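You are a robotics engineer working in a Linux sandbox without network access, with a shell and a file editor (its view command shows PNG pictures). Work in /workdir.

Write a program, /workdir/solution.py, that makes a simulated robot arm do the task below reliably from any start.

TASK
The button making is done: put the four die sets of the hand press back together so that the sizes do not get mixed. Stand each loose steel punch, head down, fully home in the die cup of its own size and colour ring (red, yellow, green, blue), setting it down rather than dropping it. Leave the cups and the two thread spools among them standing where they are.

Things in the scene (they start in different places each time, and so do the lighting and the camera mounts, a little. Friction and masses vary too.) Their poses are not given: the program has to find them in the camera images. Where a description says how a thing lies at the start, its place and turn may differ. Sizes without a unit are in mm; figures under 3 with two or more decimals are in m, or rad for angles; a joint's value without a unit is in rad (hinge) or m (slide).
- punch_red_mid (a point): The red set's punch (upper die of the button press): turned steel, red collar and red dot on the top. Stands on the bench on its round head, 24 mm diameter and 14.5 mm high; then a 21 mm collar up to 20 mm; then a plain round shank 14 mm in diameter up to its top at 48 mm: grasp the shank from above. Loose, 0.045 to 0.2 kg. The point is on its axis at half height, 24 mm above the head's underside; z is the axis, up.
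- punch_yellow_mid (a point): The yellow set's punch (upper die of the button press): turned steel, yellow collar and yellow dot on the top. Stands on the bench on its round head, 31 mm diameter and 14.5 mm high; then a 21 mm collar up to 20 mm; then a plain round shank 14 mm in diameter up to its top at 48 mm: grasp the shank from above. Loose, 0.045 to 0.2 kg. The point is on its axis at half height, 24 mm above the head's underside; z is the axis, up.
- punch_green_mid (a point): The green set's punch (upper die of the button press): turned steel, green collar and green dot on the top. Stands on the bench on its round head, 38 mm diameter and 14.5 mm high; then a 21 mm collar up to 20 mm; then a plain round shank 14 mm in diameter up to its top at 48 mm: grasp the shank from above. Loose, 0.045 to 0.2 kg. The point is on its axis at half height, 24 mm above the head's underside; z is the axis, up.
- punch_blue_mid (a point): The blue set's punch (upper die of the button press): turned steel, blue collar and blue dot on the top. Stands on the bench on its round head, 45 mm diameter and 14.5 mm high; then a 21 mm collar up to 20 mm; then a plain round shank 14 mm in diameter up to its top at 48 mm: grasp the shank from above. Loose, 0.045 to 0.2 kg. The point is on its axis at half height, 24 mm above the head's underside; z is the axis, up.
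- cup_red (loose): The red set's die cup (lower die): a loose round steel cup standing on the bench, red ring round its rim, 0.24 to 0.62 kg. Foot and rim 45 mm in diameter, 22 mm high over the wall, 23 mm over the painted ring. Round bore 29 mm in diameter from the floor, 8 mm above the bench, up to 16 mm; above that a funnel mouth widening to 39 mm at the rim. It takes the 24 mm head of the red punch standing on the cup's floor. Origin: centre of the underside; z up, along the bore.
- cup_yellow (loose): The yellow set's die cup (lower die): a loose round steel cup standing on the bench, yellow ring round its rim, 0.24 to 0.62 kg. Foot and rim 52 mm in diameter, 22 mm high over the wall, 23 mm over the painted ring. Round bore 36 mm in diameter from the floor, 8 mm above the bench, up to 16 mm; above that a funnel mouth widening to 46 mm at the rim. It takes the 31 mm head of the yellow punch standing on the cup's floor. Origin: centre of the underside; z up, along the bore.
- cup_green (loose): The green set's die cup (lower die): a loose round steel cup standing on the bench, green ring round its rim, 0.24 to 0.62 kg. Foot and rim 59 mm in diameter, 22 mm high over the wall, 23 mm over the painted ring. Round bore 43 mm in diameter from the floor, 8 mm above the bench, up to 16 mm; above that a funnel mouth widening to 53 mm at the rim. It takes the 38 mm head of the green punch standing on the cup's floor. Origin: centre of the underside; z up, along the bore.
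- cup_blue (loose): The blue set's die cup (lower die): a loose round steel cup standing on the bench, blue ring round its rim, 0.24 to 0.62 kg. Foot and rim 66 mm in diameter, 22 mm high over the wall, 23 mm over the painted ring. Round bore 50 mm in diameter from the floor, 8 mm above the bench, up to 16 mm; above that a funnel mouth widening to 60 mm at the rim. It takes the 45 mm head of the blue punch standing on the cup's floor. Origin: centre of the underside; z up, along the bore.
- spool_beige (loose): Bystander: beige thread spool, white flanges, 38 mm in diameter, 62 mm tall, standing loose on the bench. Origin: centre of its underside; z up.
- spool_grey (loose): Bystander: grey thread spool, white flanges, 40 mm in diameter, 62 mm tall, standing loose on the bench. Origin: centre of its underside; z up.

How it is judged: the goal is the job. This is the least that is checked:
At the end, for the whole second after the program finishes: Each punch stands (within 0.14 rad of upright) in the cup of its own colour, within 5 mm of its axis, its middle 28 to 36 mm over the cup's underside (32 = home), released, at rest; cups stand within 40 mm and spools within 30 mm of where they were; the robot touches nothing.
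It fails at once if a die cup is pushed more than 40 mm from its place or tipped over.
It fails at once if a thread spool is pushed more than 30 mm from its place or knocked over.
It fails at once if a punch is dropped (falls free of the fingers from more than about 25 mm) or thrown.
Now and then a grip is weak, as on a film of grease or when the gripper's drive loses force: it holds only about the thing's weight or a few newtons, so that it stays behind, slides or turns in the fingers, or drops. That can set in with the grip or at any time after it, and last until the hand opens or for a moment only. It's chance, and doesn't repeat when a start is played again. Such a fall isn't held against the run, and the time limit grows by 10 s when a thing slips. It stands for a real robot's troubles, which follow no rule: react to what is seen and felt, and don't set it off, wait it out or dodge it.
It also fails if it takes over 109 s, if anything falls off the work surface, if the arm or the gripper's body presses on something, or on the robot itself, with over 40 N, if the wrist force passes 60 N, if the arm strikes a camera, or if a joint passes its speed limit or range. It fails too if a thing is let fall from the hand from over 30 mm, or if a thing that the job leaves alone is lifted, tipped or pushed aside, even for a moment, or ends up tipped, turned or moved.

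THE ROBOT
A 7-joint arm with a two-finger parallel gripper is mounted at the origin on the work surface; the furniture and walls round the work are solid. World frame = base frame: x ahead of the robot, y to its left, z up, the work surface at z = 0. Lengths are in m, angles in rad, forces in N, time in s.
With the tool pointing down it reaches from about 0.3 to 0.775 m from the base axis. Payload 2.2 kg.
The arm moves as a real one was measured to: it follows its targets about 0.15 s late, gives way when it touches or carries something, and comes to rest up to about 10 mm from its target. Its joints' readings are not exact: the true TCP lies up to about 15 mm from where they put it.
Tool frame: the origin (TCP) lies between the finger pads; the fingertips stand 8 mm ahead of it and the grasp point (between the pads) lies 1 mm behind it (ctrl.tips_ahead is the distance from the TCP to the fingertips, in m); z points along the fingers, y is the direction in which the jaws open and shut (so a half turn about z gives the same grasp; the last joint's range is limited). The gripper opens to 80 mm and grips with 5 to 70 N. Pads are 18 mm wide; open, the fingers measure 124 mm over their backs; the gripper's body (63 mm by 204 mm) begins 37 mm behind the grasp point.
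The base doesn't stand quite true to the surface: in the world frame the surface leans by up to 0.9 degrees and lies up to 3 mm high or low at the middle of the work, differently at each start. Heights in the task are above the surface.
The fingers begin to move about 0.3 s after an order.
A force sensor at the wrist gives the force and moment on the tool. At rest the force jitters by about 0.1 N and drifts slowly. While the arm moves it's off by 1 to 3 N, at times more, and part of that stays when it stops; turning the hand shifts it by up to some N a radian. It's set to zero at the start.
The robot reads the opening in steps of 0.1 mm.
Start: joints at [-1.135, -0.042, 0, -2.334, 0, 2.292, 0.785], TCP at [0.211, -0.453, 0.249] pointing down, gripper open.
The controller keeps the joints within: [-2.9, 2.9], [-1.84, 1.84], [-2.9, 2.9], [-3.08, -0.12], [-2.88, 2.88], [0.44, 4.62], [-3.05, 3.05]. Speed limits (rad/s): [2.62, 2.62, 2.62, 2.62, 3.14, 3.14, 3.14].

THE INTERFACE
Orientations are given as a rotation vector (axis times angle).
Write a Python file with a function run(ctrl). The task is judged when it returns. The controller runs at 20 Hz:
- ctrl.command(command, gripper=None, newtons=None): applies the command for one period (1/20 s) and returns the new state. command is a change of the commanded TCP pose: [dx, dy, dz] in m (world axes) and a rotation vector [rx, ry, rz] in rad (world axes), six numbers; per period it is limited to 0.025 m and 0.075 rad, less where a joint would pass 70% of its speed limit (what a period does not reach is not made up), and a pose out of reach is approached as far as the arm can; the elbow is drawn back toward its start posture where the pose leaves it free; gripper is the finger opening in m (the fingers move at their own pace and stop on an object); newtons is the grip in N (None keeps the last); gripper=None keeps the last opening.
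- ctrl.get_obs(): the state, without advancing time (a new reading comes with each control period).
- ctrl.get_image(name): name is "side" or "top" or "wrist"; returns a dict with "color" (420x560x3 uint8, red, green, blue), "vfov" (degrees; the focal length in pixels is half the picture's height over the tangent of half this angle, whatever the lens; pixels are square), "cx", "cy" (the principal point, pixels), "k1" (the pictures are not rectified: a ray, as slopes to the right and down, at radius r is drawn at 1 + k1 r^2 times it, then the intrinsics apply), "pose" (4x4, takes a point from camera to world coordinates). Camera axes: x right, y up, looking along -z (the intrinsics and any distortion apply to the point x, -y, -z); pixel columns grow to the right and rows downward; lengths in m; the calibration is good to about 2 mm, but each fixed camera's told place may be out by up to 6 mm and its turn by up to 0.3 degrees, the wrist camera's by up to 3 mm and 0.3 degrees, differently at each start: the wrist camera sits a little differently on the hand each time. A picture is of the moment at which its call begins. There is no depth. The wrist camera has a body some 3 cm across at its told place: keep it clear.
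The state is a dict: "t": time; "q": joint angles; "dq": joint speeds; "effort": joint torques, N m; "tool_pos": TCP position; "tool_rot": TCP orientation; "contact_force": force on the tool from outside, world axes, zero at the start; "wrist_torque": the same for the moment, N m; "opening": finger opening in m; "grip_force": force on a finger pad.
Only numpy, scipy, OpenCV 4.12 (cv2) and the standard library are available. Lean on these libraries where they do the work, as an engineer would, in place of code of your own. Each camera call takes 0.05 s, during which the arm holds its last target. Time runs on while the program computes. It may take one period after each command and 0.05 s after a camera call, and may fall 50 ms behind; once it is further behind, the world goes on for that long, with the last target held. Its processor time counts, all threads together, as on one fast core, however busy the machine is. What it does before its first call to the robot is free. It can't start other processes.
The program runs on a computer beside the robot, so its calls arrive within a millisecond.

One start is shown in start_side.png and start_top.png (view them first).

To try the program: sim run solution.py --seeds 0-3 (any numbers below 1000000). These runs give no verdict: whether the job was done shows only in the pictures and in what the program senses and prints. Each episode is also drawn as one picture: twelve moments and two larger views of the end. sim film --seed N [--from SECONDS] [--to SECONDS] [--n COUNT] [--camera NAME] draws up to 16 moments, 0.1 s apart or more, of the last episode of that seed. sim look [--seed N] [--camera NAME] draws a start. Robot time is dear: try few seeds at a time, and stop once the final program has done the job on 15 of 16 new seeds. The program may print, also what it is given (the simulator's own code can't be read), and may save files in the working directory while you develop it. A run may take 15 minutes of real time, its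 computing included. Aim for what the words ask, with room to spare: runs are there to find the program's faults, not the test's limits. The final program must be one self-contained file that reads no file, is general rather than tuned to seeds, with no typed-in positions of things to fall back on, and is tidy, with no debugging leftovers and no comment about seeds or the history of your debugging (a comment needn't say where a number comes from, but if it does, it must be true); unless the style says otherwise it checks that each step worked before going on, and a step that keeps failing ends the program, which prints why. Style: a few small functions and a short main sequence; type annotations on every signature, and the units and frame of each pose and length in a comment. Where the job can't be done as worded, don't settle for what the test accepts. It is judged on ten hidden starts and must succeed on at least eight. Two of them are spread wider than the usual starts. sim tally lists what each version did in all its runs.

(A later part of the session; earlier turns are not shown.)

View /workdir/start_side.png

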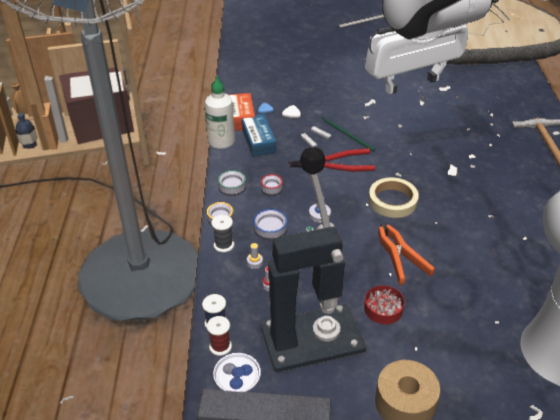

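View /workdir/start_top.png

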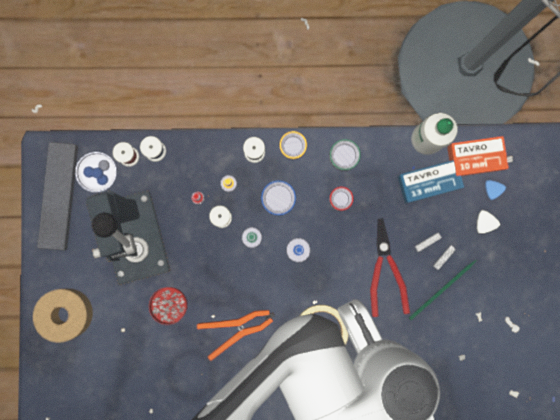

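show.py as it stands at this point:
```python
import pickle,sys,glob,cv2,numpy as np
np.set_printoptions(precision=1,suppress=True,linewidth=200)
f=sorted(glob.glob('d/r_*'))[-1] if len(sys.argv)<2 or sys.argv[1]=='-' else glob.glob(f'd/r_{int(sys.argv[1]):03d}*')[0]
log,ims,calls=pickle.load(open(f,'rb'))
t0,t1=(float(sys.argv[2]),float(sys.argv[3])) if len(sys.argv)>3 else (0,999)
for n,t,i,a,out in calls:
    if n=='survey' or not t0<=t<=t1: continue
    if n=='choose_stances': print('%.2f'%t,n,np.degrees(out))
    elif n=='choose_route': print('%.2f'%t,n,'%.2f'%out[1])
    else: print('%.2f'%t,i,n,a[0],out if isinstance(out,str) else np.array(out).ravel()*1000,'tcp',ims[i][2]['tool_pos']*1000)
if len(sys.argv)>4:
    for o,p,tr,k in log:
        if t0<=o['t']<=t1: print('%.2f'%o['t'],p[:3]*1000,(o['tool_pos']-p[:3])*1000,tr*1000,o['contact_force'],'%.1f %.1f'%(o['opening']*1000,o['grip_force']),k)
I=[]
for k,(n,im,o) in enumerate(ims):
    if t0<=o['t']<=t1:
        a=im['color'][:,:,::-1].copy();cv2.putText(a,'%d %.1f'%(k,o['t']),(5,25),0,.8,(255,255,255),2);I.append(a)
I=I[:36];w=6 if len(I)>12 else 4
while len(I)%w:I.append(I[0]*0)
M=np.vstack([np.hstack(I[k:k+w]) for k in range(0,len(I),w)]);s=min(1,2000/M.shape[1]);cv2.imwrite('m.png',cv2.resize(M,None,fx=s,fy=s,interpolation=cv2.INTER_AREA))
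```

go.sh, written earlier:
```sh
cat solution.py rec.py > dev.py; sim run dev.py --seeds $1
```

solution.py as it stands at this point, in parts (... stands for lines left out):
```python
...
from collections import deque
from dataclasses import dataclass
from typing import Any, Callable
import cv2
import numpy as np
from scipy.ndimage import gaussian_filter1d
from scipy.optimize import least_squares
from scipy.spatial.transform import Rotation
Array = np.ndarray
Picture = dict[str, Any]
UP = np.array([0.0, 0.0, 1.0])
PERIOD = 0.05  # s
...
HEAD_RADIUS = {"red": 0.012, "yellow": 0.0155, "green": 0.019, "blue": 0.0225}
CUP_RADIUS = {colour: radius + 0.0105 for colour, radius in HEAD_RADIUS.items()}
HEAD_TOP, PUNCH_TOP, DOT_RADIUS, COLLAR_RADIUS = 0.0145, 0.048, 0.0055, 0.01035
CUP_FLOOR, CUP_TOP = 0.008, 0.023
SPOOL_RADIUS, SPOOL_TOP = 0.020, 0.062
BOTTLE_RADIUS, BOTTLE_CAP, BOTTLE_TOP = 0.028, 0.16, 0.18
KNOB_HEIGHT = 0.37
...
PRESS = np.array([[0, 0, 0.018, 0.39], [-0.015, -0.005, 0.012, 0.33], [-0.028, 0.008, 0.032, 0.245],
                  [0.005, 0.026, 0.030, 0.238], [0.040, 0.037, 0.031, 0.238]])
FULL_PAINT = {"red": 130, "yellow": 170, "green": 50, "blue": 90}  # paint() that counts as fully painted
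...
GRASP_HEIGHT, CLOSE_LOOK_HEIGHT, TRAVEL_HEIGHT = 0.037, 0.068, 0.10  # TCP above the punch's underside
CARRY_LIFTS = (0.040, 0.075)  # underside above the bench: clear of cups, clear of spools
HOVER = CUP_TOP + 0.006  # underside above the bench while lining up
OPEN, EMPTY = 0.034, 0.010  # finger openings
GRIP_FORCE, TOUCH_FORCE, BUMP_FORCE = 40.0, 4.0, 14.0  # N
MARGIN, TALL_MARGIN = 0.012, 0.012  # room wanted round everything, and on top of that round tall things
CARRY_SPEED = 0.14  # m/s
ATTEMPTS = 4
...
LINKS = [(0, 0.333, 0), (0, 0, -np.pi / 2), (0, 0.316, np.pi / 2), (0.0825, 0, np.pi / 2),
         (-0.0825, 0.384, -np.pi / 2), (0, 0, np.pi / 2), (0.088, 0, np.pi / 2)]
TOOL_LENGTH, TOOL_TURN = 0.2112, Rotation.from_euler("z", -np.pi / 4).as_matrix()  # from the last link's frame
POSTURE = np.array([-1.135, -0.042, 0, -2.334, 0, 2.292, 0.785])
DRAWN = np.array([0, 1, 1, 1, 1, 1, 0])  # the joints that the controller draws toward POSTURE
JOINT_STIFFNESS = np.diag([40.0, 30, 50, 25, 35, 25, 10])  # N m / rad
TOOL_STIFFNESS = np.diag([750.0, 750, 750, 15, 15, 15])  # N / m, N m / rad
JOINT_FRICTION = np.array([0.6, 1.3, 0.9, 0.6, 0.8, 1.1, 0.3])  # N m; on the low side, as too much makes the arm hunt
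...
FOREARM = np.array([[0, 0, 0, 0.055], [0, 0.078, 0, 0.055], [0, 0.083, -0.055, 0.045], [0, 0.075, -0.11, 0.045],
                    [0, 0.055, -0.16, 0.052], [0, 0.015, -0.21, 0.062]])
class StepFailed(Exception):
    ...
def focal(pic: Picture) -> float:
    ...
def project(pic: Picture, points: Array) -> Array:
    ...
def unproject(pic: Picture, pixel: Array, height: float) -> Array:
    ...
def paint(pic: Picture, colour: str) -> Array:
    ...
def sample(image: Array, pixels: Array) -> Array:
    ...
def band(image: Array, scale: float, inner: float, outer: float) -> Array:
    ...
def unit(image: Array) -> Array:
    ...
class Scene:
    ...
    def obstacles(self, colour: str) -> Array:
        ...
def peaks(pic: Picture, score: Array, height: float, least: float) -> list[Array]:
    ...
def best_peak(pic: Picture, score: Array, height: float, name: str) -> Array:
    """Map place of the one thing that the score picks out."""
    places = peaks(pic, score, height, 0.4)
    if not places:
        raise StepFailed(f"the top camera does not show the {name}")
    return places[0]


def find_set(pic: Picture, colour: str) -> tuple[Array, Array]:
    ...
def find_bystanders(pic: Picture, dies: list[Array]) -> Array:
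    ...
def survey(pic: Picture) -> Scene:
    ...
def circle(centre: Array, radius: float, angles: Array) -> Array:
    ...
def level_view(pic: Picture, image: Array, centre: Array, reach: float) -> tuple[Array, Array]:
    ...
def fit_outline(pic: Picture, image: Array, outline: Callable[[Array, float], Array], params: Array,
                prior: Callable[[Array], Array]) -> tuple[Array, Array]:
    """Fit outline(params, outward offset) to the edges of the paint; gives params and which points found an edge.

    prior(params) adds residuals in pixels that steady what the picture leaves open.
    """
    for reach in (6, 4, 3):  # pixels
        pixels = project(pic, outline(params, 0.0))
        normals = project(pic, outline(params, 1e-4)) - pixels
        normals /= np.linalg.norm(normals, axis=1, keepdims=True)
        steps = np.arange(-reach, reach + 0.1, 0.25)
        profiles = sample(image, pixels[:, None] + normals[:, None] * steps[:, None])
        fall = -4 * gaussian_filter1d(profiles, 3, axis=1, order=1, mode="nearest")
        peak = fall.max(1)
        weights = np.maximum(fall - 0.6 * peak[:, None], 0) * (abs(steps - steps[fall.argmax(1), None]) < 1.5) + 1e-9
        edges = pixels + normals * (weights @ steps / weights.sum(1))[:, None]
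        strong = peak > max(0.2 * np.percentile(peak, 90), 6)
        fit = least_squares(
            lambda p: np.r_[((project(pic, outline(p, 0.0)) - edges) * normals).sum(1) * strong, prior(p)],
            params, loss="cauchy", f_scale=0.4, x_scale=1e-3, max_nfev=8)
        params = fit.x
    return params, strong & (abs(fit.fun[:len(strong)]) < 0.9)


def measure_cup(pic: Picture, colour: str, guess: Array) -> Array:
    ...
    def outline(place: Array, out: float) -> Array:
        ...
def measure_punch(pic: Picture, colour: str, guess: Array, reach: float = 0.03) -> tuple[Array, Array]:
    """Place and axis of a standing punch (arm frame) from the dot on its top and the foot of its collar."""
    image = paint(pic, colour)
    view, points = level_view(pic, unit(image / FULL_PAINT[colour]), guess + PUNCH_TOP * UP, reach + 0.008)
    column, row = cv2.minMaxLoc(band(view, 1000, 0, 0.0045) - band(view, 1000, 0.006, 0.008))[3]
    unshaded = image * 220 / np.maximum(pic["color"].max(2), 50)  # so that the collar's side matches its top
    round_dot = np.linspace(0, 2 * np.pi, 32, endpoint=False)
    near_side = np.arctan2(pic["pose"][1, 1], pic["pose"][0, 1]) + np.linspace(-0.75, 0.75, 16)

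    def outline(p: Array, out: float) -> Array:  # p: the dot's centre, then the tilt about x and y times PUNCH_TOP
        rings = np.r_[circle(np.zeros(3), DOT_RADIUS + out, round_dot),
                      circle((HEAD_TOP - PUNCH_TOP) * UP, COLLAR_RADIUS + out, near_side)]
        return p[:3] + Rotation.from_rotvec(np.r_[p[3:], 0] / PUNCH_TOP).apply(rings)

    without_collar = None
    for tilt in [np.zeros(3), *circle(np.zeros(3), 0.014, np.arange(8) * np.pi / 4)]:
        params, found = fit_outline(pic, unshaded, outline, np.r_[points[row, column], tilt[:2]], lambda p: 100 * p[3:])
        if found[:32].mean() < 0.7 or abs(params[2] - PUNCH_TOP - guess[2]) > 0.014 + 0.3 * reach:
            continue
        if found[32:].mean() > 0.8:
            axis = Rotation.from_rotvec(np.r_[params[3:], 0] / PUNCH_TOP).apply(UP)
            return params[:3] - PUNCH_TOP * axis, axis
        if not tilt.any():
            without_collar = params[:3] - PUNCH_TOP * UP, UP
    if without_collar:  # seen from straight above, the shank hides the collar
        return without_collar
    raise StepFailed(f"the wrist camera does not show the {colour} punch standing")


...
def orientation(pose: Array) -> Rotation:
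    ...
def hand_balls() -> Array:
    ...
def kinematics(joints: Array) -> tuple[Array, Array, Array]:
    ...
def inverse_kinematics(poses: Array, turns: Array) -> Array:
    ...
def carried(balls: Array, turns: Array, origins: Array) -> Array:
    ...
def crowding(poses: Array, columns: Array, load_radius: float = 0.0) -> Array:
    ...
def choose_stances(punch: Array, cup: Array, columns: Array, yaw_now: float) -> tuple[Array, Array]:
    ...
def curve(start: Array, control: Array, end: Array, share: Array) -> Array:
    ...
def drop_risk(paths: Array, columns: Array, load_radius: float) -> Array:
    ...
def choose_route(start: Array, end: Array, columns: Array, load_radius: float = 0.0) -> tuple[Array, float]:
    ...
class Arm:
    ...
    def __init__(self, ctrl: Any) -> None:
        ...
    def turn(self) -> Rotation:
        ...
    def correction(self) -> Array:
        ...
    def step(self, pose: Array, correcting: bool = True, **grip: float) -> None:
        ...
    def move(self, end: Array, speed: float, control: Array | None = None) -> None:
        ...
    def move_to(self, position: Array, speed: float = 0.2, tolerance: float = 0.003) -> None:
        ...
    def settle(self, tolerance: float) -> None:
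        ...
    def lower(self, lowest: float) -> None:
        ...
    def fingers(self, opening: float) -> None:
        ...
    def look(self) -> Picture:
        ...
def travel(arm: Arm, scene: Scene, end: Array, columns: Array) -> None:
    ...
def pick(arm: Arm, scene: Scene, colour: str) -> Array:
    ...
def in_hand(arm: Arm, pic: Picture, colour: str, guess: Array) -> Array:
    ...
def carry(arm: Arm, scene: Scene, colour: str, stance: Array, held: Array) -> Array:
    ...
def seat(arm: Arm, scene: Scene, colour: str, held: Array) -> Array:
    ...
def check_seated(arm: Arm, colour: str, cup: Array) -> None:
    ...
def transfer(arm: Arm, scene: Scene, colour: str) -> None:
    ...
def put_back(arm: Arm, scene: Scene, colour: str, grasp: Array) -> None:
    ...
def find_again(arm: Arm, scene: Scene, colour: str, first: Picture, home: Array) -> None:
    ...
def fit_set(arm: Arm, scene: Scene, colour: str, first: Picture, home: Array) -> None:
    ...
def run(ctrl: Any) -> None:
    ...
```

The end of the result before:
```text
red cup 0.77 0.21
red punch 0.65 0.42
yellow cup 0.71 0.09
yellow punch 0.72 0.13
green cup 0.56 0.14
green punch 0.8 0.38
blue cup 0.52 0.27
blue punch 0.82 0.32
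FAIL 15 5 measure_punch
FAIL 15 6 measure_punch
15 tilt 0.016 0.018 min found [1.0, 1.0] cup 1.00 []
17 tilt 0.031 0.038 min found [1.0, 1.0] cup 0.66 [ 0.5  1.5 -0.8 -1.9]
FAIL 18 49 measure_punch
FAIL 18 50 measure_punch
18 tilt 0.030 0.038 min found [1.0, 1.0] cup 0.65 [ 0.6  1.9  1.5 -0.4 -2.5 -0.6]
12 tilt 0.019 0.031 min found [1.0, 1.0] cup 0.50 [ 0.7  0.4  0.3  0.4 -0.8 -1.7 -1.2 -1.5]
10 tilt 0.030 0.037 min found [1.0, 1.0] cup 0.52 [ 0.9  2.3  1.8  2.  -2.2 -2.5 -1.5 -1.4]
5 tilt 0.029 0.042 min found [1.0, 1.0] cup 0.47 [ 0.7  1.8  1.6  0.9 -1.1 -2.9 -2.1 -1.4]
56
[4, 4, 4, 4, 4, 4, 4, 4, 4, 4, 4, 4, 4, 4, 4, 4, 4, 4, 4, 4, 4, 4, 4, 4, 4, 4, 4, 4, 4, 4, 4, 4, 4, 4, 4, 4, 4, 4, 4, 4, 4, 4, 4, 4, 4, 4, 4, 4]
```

```bash
cd /workdir; sed -i 's/places = peaks(pic, score, height, 0.4)/places = peaks(pic, score, height, 0.3)/' solution.py; md5sum solution.py; sim run solution.py --seeds 300-307
```

```text
cd384ddeb5491e80d6eca3c45385552c  solution.py
seed 300: ran (54.48 s, 0.38 s of it while the program computed)
  peaks (forces smoothed over 0.04 s; joint_speed as a share of its limit): {'wrist_N': 7.47, 'joint_speed': 0.44}
  printed:
    blue: home at 14 s, 1.2 mm off the axis, -0.2 mm high, tilted 0.02 rad
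    green: home at 26 s, 0.8 mm off the axis, -0.8 mm high, tilted 0.02 rad
    red: home at 41 s, 0.4 mm off the axis, -2.5 mm high, tilted 0.03 rad
    yellow: home at 53 s, 0.3 mm off the axis, -1.9 mm high, tilted 0.03 rad
    all four punches are home
seed 301: ran (90.6 s, 0.5 s of it while the program computed)
  peaks (forces smoothed over 0.04 s; joint_speed as a share of its limit): {'wrist_N': 6.94, 'joint_speed': 0.37}
  printed:
    green: the grip on the punch is giving way (at 10.8 s)
    green: the grip on the punch is giving way (at 20.1 s)
    green: the grip on the punch is giving way (at 29.6 s)
    green: home at 42 s, 3.3 mm off the axis, -2.3 mm high, tilted 0.04 rad
    red: home at 56 s, 0.4 mm off the axis, -1.3 mm high, tilted 0.03 rad
    yellow: the punch slipped out of the fingers (at 62.6 s)
    yellow: home at 76 s, 1.2 mm off the axis, -1.6 mm high, tilted 0.03 rad
    blue: home at 89 s, 0.6 mm off the axis, -1.2 mm high, tilted 0.03 rad
    all four punches are home
seed 302: ran (67.33 s, 0.47 s of it while the program computed)
  peaks (forces smoothed over 0.04 s; joint_speed as a share of its limit): {'wrist_N': 6.79, 'joint_speed': 0.38}
  printed:
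    yellow: home at 16 s, 1.6 mm off the axis, -1.5 mm high, tilted 0.04 rad
    green: home at 29 s, 2.0 mm off the axis, -2.5 mm high, tilted 0.03 rad
    red: home at 41 s, 1.1 mm off the axis, -1.0 mm high, tilted 0.03 rad
    blue: the wrist camera does not show the blue punch standing (at 54.4 s)
    blue: home at 66 s, 0.5 mm off the axis, -1.1 mm high, tilted 0.04 rad
    all four punches are home
seed 303: ran (56.69 s, 0.44 s of it while the program computed)
  peaks (forces smoothed over 0.04 s; joint_speed as a share of its limit): {'wrist_N': 6.02, 'joint_speed': 0.38}
  printed:
    green: home at 15 s, 0.5 mm off the axis, -1.0 mm high, tilted 0.02 rad
    red: home at 29 s, 0.8 mm off the axis, -2.2 mm high, tilted 0.03 rad
    blue: home at 43 s, 1.7 mm off the axis, -2.6 mm high, tilted 0.04 rad
    yellow: home at 55 s, 0.4 mm off the axis, -0.8 mm high, tilted 0.03 rad
    all four punches are home
seed 304: ran (55.95 s, 0.4 s of it while the program computed)
  peaks (forces smoothed over 0.04 s; joint_speed as a share of its limit): {'wrist_N': 6.97, 'joint_speed': 0.27}
  printed:
    red: home at 15 s, 1.3 mm off the axis, -1.7 mm high, tilted 0.02 rad
    blue: home at 29 s, 1.6 mm off the axis, -2.6 mm high, tilted 0.01 rad
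    green: home at 42 s, 1.0 mm off the axis, -3.3 mm high, tilted 0.02 rad
    yellow: home at 55 s, 1.1 mm off the axis, -4.5 mm high, tilted 0.02 rad
    all four punches are home
seed 305: ran (56.88 s, 0.43 s of it while the program computed)
  peaks (forces smoothed over 0.04 s; joint_speed as a share of its limit): {'wrist_N': 5.92, 'joint_speed': 0.32}
  printed:
    blue: home at 16 s, 0.3 mm off the axis, -0.9 mm high, tilted 0.02 rad
    green: home at 29 s, 1.3 mm off the axis, -1.8 mm high, tilted 0.01 rad
    red: home at 42 s, 1.2 mm off the axis, -0.7 mm high, tilted 0.02 rad
    yellow: home at 56 s, 4.4 mm off the axis, -3.4 mm high, tilted 0.04 rad
    all four punches are home
seed 306: ran (57.8 s, 0.4 s of it while the program computed)
  peaks (forces smoothed over 0.04 s; joint_speed as a share of its limit): {'wrist_N': 6.22, 'joint_speed': 0.38}
  printed:
    green: home at 19 s, 0.1 mm off the axis, -3.8 mm high, tilted 0.01 rad
    red: home at 32 s, 1.7 mm off the axis, -2.3 mm high, tilted 0.01 rad
    yellow: home at 44 s, 1.7 mm off the axis, -3.4 mm high, tilted 0.02 rad
    blue: home at 56 s, 0.5 mm off the axis, -3.2 mm high, tilted 0.02 rad
    all four punches are home
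seed 307: ran (63.71 s, 0.46 s of it while the program computed)
  peaks (forces smoothed over 0.04 s; joint_speed as a share of its limit): {'wrist_N': 6.38, 'joint_speed': 0.32}
  printed:
    red: home at 15 s, 0.6 mm off the axis, -0.6 mm high, tilted 0.02 rad
    yellow: home at 27 s, 0.7 mm off the axis, -1.5 mm high, tilted 0.02 rad
    green: the punch slipped out of the fingers (at 34.4 s)
    green: home at 49 s, 1.3 mm off the axis, -3.9 mm high, tilted 0.01 rad
    blue: home at 62 s, 0.8 mm off the axis, -2.6 mm high, tilted 0.01 rad
    all four punches are home
seed 300 drawn, picture: /workdir/pics/film_37_300.png
seed 301 drawn, picture: /workdir/pics/film_37_301.png
seed 302 drawn, picture: /workdir/pics/film_37_302.png
seed 303 drawn, picture: /workdir/pics/film_37_303.png
seed 304 drawn, picture: /workdir/pics/film_37_304.png
seed 305 drawn, picture: /workdir/pics/film_37_305.png
seed 306 drawn, picture: /workdir/pics/film_37_306.png
seed 307 drawn, picture: /workdir/pics/film_37_307.png
8 run
```

```bash
cd /workdir; sh go.sh 301 | grep -v drawn; python3 show.py - 0 22; cp m.png a.png; sh go.sh 302 | grep -v drawn;python3 show.py - 41 58; cp m.png b.png;  python3 clr.py 2
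```

View /workdir/a.png

View /workdir/b.png

```text
seed 301: ran (76.09 s, 1.14 s of it while the program computed)
  peaks (forces smoothed over 0.04 s; joint_speed as a share of its limit): {'wrist_N': 8.42, 'joint_speed': 0.37}
  printed:
    green: the grip on the punch is giving way (at 11.1 s)
    green: the grip on the punch is giving way (at 20.4 s)
    green: home at 34 s, 3.6 mm off the axis, -3.3 mm high, tilted 0.04 rad
    red: home at 49 s, 0.4 mm off the axis, -1.3 mm high, tilted 0.03 rad
    yellow: home at 62 s, 1.4 mm off the axis, -1.4 mm high, tilted 0.03 rad
    blue: home at 75 s, 0.6 mm off the axis, -1.2 mm high, tilted 0.03 rad
    all four punches are home
    /workdir/d/r_019_3373.pkl
1 run
1.60 choose_stances [[-70.   0.]
 [-70.   0.]]
1.66 choose_route 0.00
3.96 1 measure_punch green [ 389.6 -405.1   -0.6   36.3  -28.2  998.9] tcp [ 389.8 -410.1   99.3]
5.01 2 measure_punch green [ 390.4 -403.7    0.3   21.2  -41.   998.9] tcp [ 391.3 -406.7   68.1]
7.21 3 measure_punch green [ 390.6 -401.5    0.6    4.8  -54.   998.5] tcp [ 391.  -405.1   36.3]
7.21 3 in_hand green [-3.7 -0.7 35.7] tcp [ 391.  -405.1   36.3]
7.21 choose_route 0.18
7.27 choose_route 0.18
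8.37 4 measure_punch green [ 390.4 -406.2   42.3    3.1    6.7 1000. ] tcp [ 389.5 -403.5   75.1]
8.37 4 in_hand green [ 2.9  0.1 32.7] tcp [ 389.5 -403.5   75.1]
13.02 5 measure_punch green [ 390.6 -405.5    0.3   11.5  -24.2  999.6] tcp [ 390.7 -405.    99.5]
13.02 choose_stances [[-70.   0.]
 [-70.   0.]]
13.08 choose_route 0.00
13.38 6 measure_punch green [ 390.4 -405.4    0.4   15.6  -27.3  999.5] tcp [ 390.7 -405.    99.6]
14.48 7 measure_punch green [ 390.1 -403.3    0.2   20.4  -40.9  999. ] tcp [ 391.9 -406.8   67.9]
16.48 8 measure_punch green [ 389.9 -401.5    0.7   15.2  -49.8  998.6] tcp [ 390.5 -404.2   36.6]
16.48 8 in_hand green [-2.6 -0.3 35.9] tcp [ 390.5 -404.2   36.6]
16.48 choose_route 0.18
16.55 choose_route 0.18
17.65 9 measure_punch green [ 390.1 -406.8   42.4    1.    12.9  999.9] tcp [ 388.9 -403.2   75.4]
17.65 9 in_hand green [ 3.8  0.1 33. ] tcp [ 388.9 -403.2   75.4]
seed 302: ran (67.83 s, 1.08 s of it while the program computed)
  peaks (forces smoothed over 0.04 s; joint_speed as a share of its limit): {'wrist_N': 6.59, 'joint_speed': 0.38}
  printed:
    yellow: home at 16 s, 1.6 mm off the axis, -1.7 mm high, tilted 0.03 rad
    green: home at 29 s, 2.1 mm off the axis, -2.4 mm high, tilted 0.04 rad
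    red: home at 41 s, 1.0 mm off the axis, -0.9 mm high, tilted 0.03 rad
    blue: the wrist camera does not show the blue punch standing (at 54.6 s)
    blue: home at 66 s, 0.4 mm off the axis, -0.9 mm high, tilted 0.04 rad
    all four punches are home
    /workdir/d/r_020_3403.pkl
1 run
41.27 choose_route 0.00
43.48 22 measure_punch blue [ 464.  -163.6   -1.4  -15.4   23.7  999.6] tcp [ 459.4 -164.3  105.8]
44.73 23 measure_punch blue [ 463.9 -162.7    0.7  -12.7   24.6  999.6] tcp [ 465.8 -164.8   65.8]
47.02 24 measure_punch blue [ 464.4 -161.9    2.   -15.6   26.   999.5] tcp [ 464.3 -162.7   37.2]
47.02 24 in_hand blue [-20.1   0.4  28.9] tcp [ 464.3 -162.7   37.2]
47.02 choose_route 0.19
47.09 choose_route 0.19
48.14 25 measure_punch blue [ 462.2 -161.5   41.5  -13.4   26.2  999.6] tcp [ 462.2 -162.3   76.8]
48.14 25 in_hand blue [-20.1   0.4  29. ] tcp [ 462.2 -162.3   76.8]
50.89 26 measure_punch blue [ 581.1 -181.4   40.4  -15.7   22.8  999.6] tcp [ 581.1 -182.3   75.6]
50.89 26 in_hand blue [-20.1   0.4  28.9] tcp [ 581.1 -182.3   75.6]
50.89 26 measure_cup blue [ 578.1 -184.2    3.9] tcp [ 581.1 -182.3   75.6]
51.79 27 measure_punch blue [ 578.2 -185.5   32.1  -13.7   25.4  999.6] tcp [ 578.2 -186.3   67.5]
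51.79 27 in_hand blue [-20.1   0.4  29.1] tcp [ 578.2 -186.3   67.5]
51.79 27 measure_cup blue [ 578.  -184.     3.8] tcp [ 578.2 -186.3   67.5]
54.69 28 measure_cup blue [ 578.  -184.4    3.8] tcp [ 577.1 -185.6   87.6]
54.79 28 measure_punch blue StepFailed('the wrist camera does not show the blue punch standing') tcp [ 577.1 -185.6   87.6]
56.14 29 measure_punch blue [ 578.2 -184.4   10.2  -13.4   27.6  999.5] tcp [ 577.3 -185.5  103.5]
56.14 choose_stances [[120.  30.]
 [120.  30.]]
56.21 choose_route 0.01
57.16 30 measure_punch blue [ 579.  -184.6   11.7  -18.9   30.1  999.4] tcp [ 577.8 -183.8  104.1]
d/r_019_3373.pkl [ 4. -1.  2.] {'spool': (7, 5.8, 6), 'press': (19, 47.2, 31), 'bottle': (99, 61.3, 14)} leans [0, 0, 0, 18, 0, 36]
     weak [] cups moved [0.3, 0.1, 4.4, 0.3]
d/r_020_3403.pkl [-5. -8.  5.] {'spool': (-2, 45.5, 25), 'press': (19, 12.1, 31), 'bottle': (80, 40.3, 14)} leans [18, 6, 0, 36, 30]
     weak [] cups moved [0.1, 0.1, 0.2, 0.5]
```

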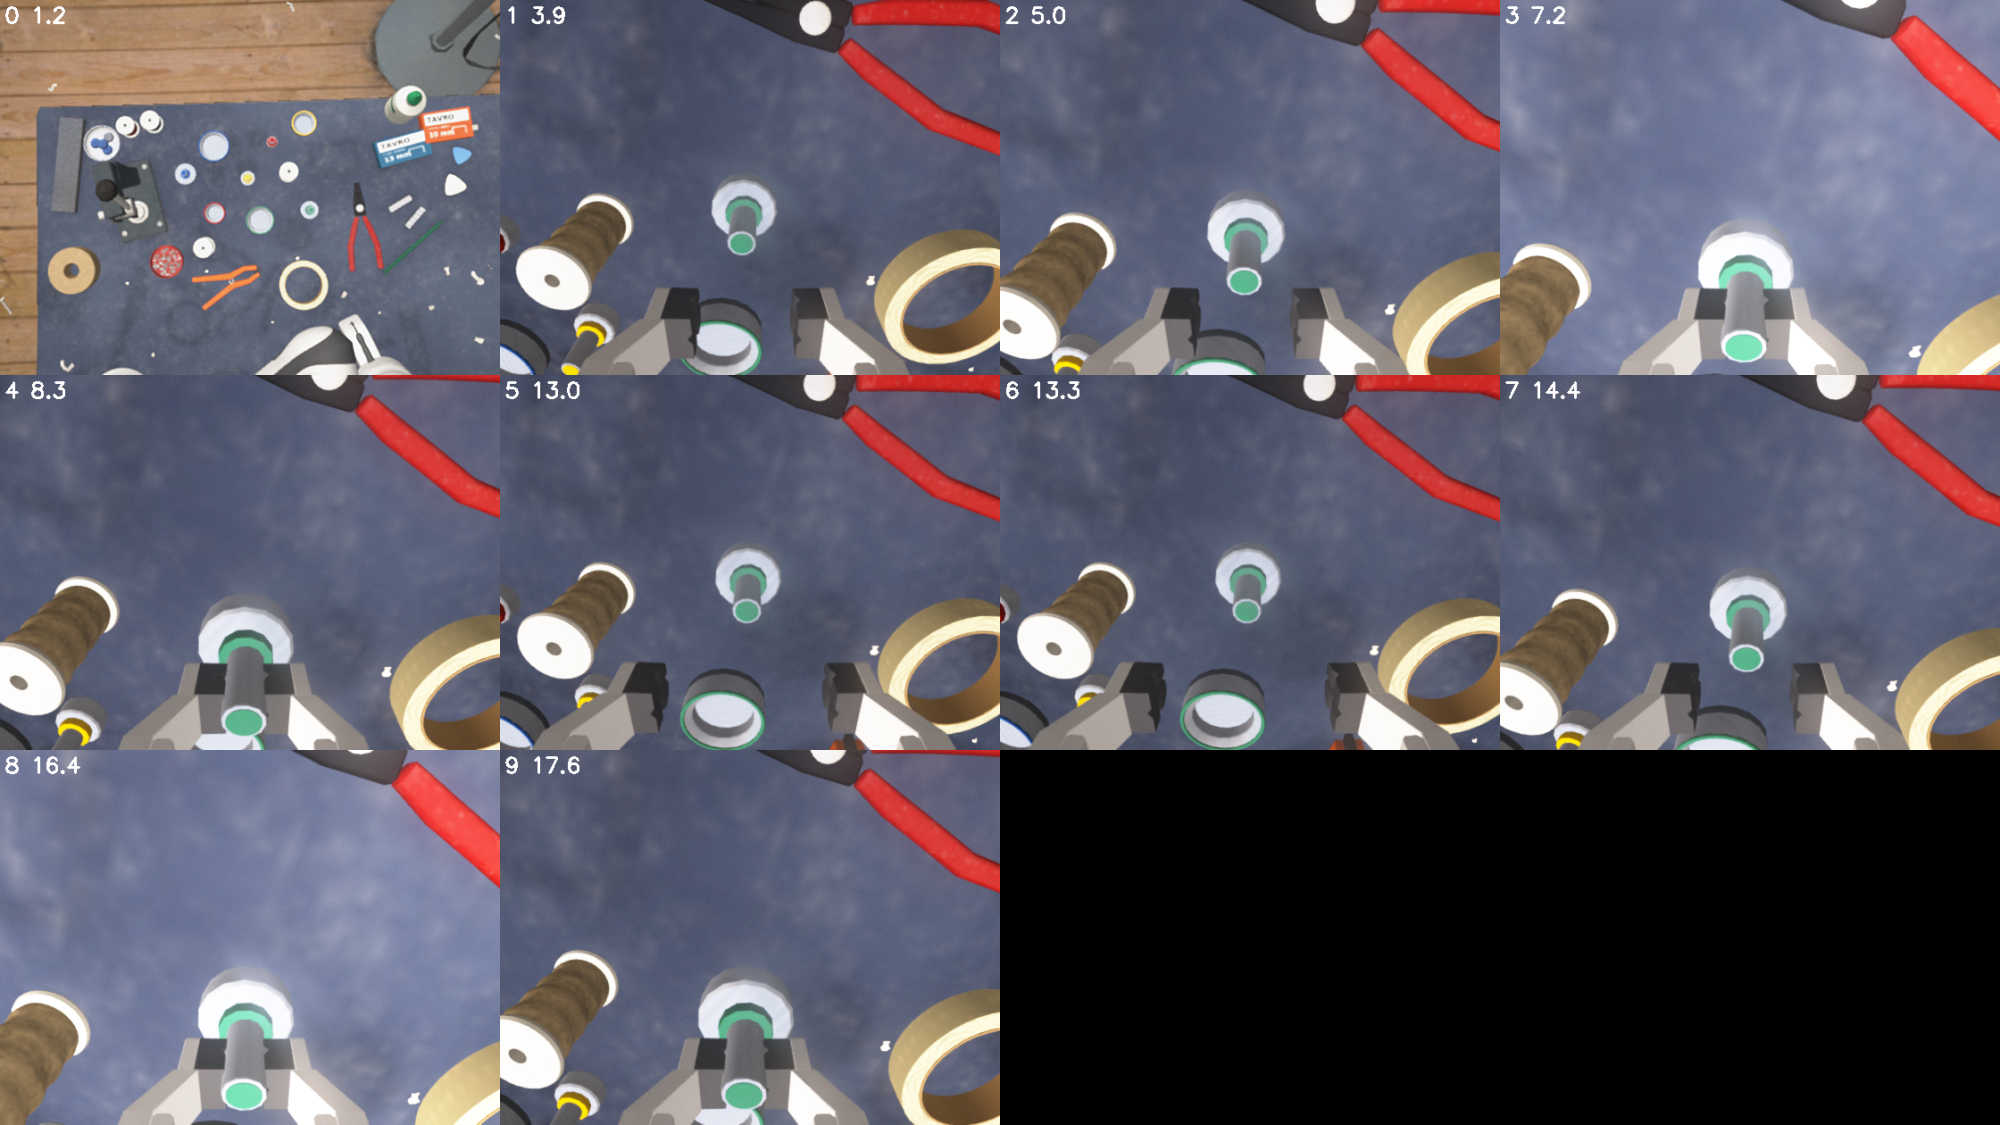

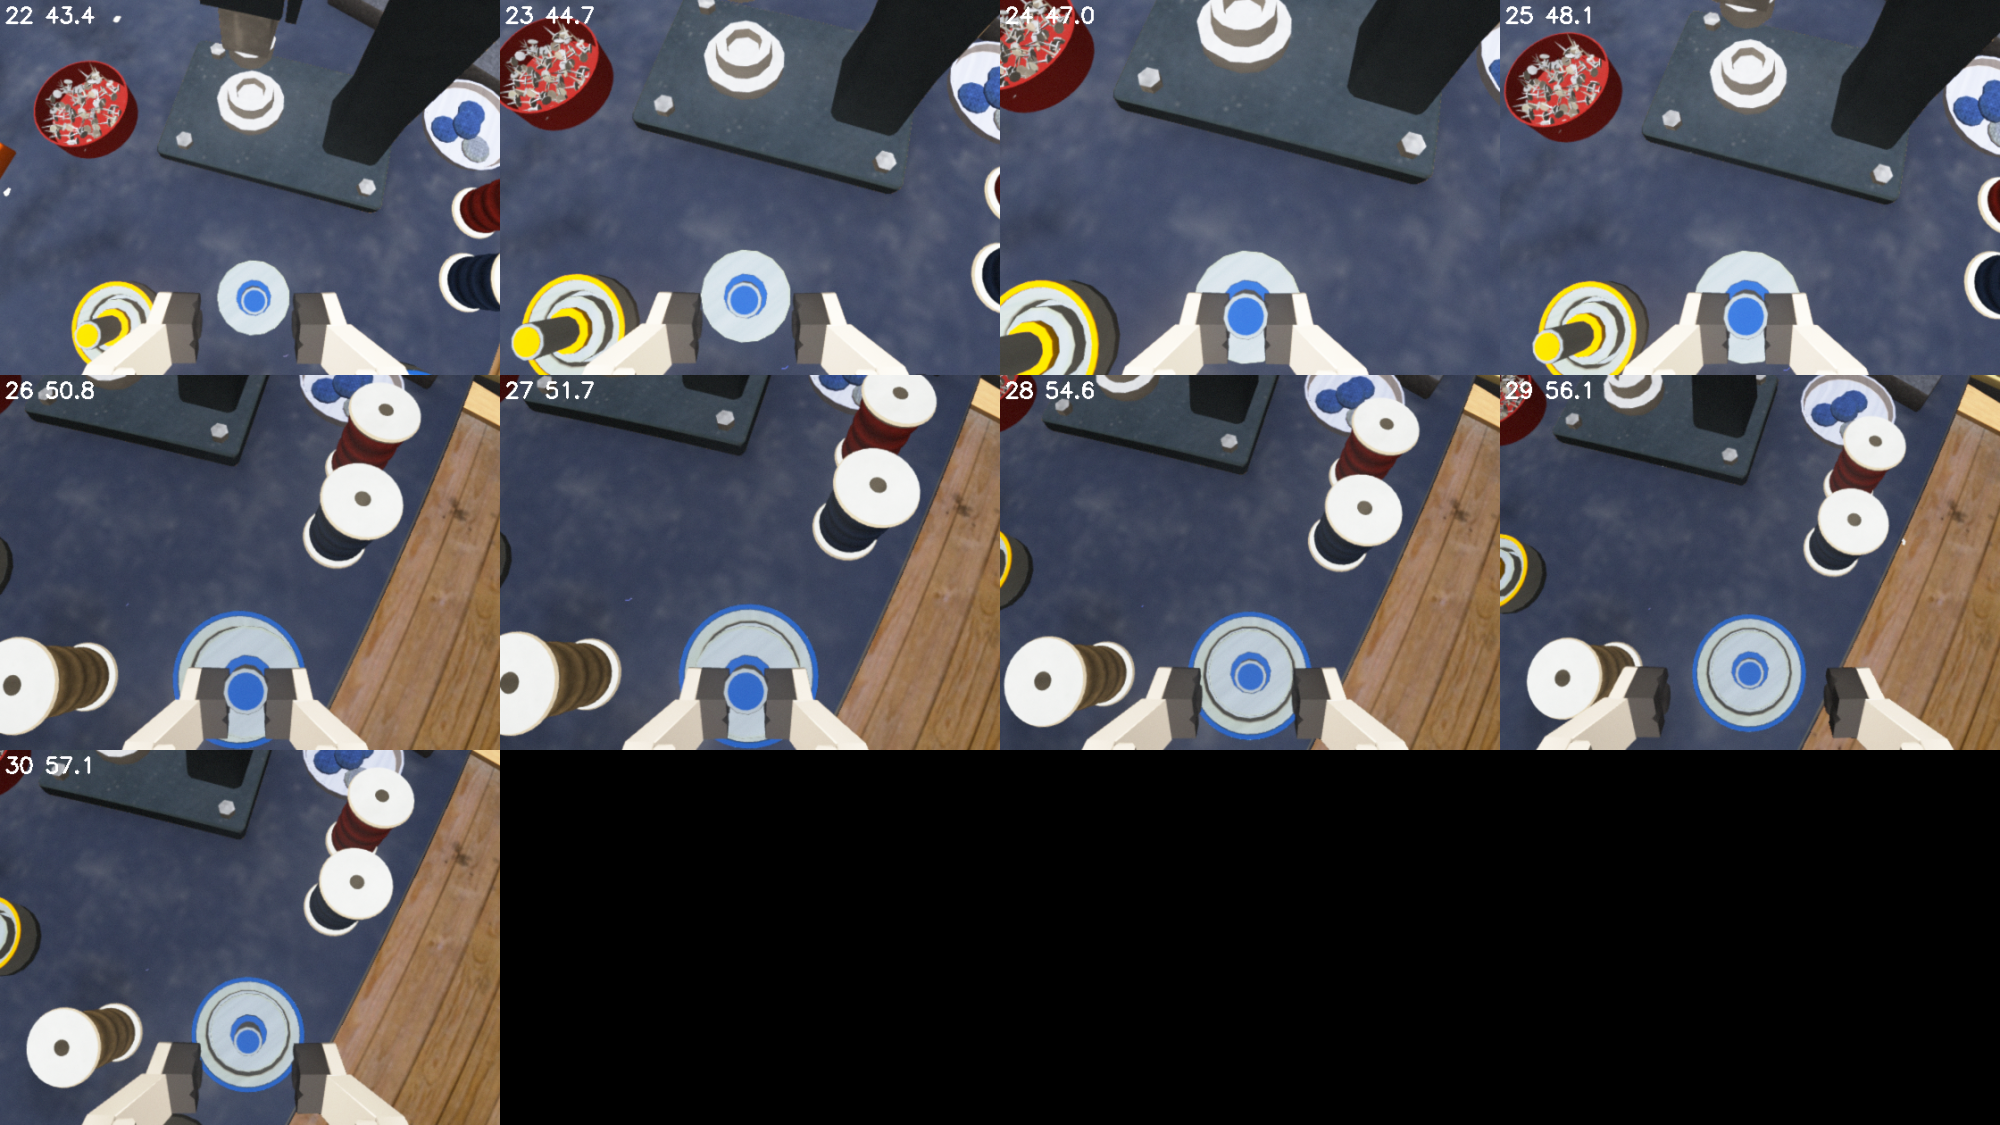

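```bash
cd /workdir; cp solution.py v1.py; python3 - <<'E'
s=open('solution.py').read()
def rep(a,b,new):
    global s
    i=s.index(a);j=s.index(b,i) if b else len(s);s=s[:i]+new+s[j:]
rep("    image = paint(pic, colour)\n    view, points = level_view(pic, unit(image / FULL_PAINT[colour]), guess + PUNCH_TOP","    round_dot =",'''    painted = unit(paint(pic, colour) / FULL_PAINT[colour])
    dark = 255 - pic["color"].min(2).astype(np.float32)  # paint, lit or shaded, against bright steel
    layers = np.dstack([painted, unit((195 - dark) / 100) * (1 - painted)])
    view, points = level_view(pic, layers, guess + PUNCH_TOP * UP, reach + 0.008)
    score = band(view, 1000, 0, 0.0045)[..., 0] * band(view, 1000, 0.0056, 0.007)[..., 1]
    _, best, _, (column, row) = cv2.minMaxLoc(score)
''')
s=s.replace("fit_outline(pic, unshaded,","fit_outline(pic, dark,")
s=s.replace("        if found[:32].mean() < 0.7 or abs(","        if best < 0.25 or found[:32].mean() < 0.7 or abs(")
s=s.replace("to the edges of the paint;","to edges where the image falls;")
open('solution.py','w').write(s)
E
cat > cmp.py <<'E'
import numpy as np,pickle,glob,importlib,sys,cv2
from scipy.spatial.transform import Rotation as R
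np.set_printoptions(precision=1,suppress=True,linewidth=200)
for mod in sys.argv[1:]:
    S=importlib.import_module(mod);H=[];D={};T=[];fails=[];Z={};B=[]
    mm=cv2.minMaxLoc
    for f in sorted(glob.glob('d/r_*'))[1:]:
        log,ims,calls=pickle.load(open(f,'rb'));prev=None;cup=None
        for name,t,i,a,out in calls:
            if name=='measure_cup' and not isinstance(out,str): cup=(i,S.measure_cup(ims[i][1],*a))
            if name!='measure_punch':continue
            try: p,ax=S.measure_punch(ims[i][1],*a)
            except S.StepFailed: fails.append((f[4:7],i));continue
            o=ims[i][2];T.append((np.arccos(ax[2]),f[4:7],i))
            if o['opening']<.02:
                h=R.from_rotvec(o['tool_rot']).inv().apply(p-o['tool_pos'])
                if prev is not None: H.append((round(np.linalg.norm(h-prev)*1000,1),f[4:7],i))
                prev=h
            else:
                prev=None
                if cup and cup[0]==i: d=(p-cup[1])*1000;D.setdefault(a[0],[]).append((np.hypot(*d[:2]),d[2]-8))
    print(mod,len(T),'fails',fails);print(' hand',np.median([h[0] for h in H]),[(float(a),b,c) for a,b,c in sorted(H)[-8:]]);print(' tilt',[(round(float(a),2),b,c) for a,b,c in sorted(T)[-6:]])
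    for c,v in D.items(): v=np.array(v);print(' ',c,v.mean(0),v.std(0),v.max(0),v.min(0))
E
python3 cmp.py v1 solution; python3 show.py 19 56 63
```

```text
v1 591 fails [('015', 5), ('015', 6), ('015', 7), ('015', 9), ('015', 10), ('015', 12), ('015', 13), ('015', 15), ('015', 16), ('016', 9), ('017', 29), ('017', 31), ('017', 32), ('017', 34), ('017', 35), ('017', 37), ('017', 38), ('017', 40), ('017', 41), ('018', 5), ('018', 47), ('018', 49), ('018', 50), ('018', 51), ('020', 28)]
 hand 0.1 [(1.0, '013', 19), (1.1, '002', 18), (2.3, '013', 18), (3.3, '016', 33), (4.1, '010', 4), (7.0, '019', 9), (7.1, '019', 16), (7.2, '019', 4)]
 tilt [(0.05, '019', 1), (0.05, '019', 2), (0.05, '019', 17), (0.05, '019', 8), (0.05, '019', 3), (0.06, '019', 16)]
  red [ 0.9 -1.5] [0.5 0.9] [2.  0.1] [ 0.  -3.4]
  yellow [ 1.2 -1.6] [0.6 0.9] [2.7 0. ] [ 0.4 -3.2]
  blue [ 1.5 -1.9] [0.7 0.7] [ 2.8 -0.4] [ 0.4 -2.9]
  green [ 1.8 -2.6] [1. 1.] [ 3.6 -0.7] [ 0.5 -4.3]
solution 591 fails [('015', 5), ('015', 6), ('015', 7), ('015', 9), ('015', 10), ('015', 12), ('015', 13), ('015', 15), ('015', 16), ('016', 9), ('017', 29), ('017', 31), ('017', 32), ('017', 34), ('017', 35), ('017', 37), ('017', 38), ('017', 40), ('017', 41), ('018', 5), ('018', 47), ('018', 49), ('018', 50), ('018', 51), ('020', 28)]
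 hand 0.1 [(0.7, '013', 29), (0.7, '019', 4), (0.7, '019', 9), (0.8, '013', 19), (0.8, '019', 14), (2.3, '013', 18), (3.5, '016', 33), (4.0, '010', 4)]
 tilt [(0.04, '007', 28), (0.04, '001', 6), (0.04, '017', 6), (0.04, '017', 2), (0.04, '017', 5), (0.04, '017', 1)]
  red [ 0.9 -2.3] [0.5 1. ] [ 2.  -0.5] [ 0.1 -4.3]
  yellow [ 1.1 -2.2] [0.6 0.8] [ 2.4 -0.5] [ 0.  -3.7]
  blue [ 1.1 -1.5] [0.6 0.6] [ 2.4 -0.1] [ 0.2 -2.5]
  green [ 1.1 -1.1] [0.6 0.8] [2.4 0.5] [ 0.4 -2.2]
57.47 30 measure_punch yellow [ 577.1 -404.5   41.5   16.8   18.6  999.7] tcp [ 577.2 -404.8   76.4]
57.47 30 in_hand yellow [ 0.2 -0.2 34.9] tcp [ 577.2 -404.8   76.4]
57.47 30 measure_cup yellow [ 576.6 -404.3    3.1] tcp [ 577.2 -404.8   76.4]
58.67 31 measure_punch yellow [ 577.8 -405.4   31.4   10.3   20.9  999.7] tcp [ 577.7 -405.6   66.4]
58.67 31 in_hand yellow [ 0.2 -0.2 35. ] tcp [ 577.7 -405.6   66.4]
58.67 31 measure_cup yellow [ 576.7 -404.1    3. ] tcp [ 577.7 -405.6   66.4]
61.72 32 measure_cup yellow [ 576.6 -404.4    3.4] tcp [ 576.1 -404.3   85.9]
61.72 32 measure_punch yellow [ 575.4 -405.2    9.9   11.5   26.8  999.6] tcp [ 576.1 -404.3   85.9]
61.77 choose_stances [[70. 36.]
 [70. 36.]]
62.17 choose_route 0.00
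```

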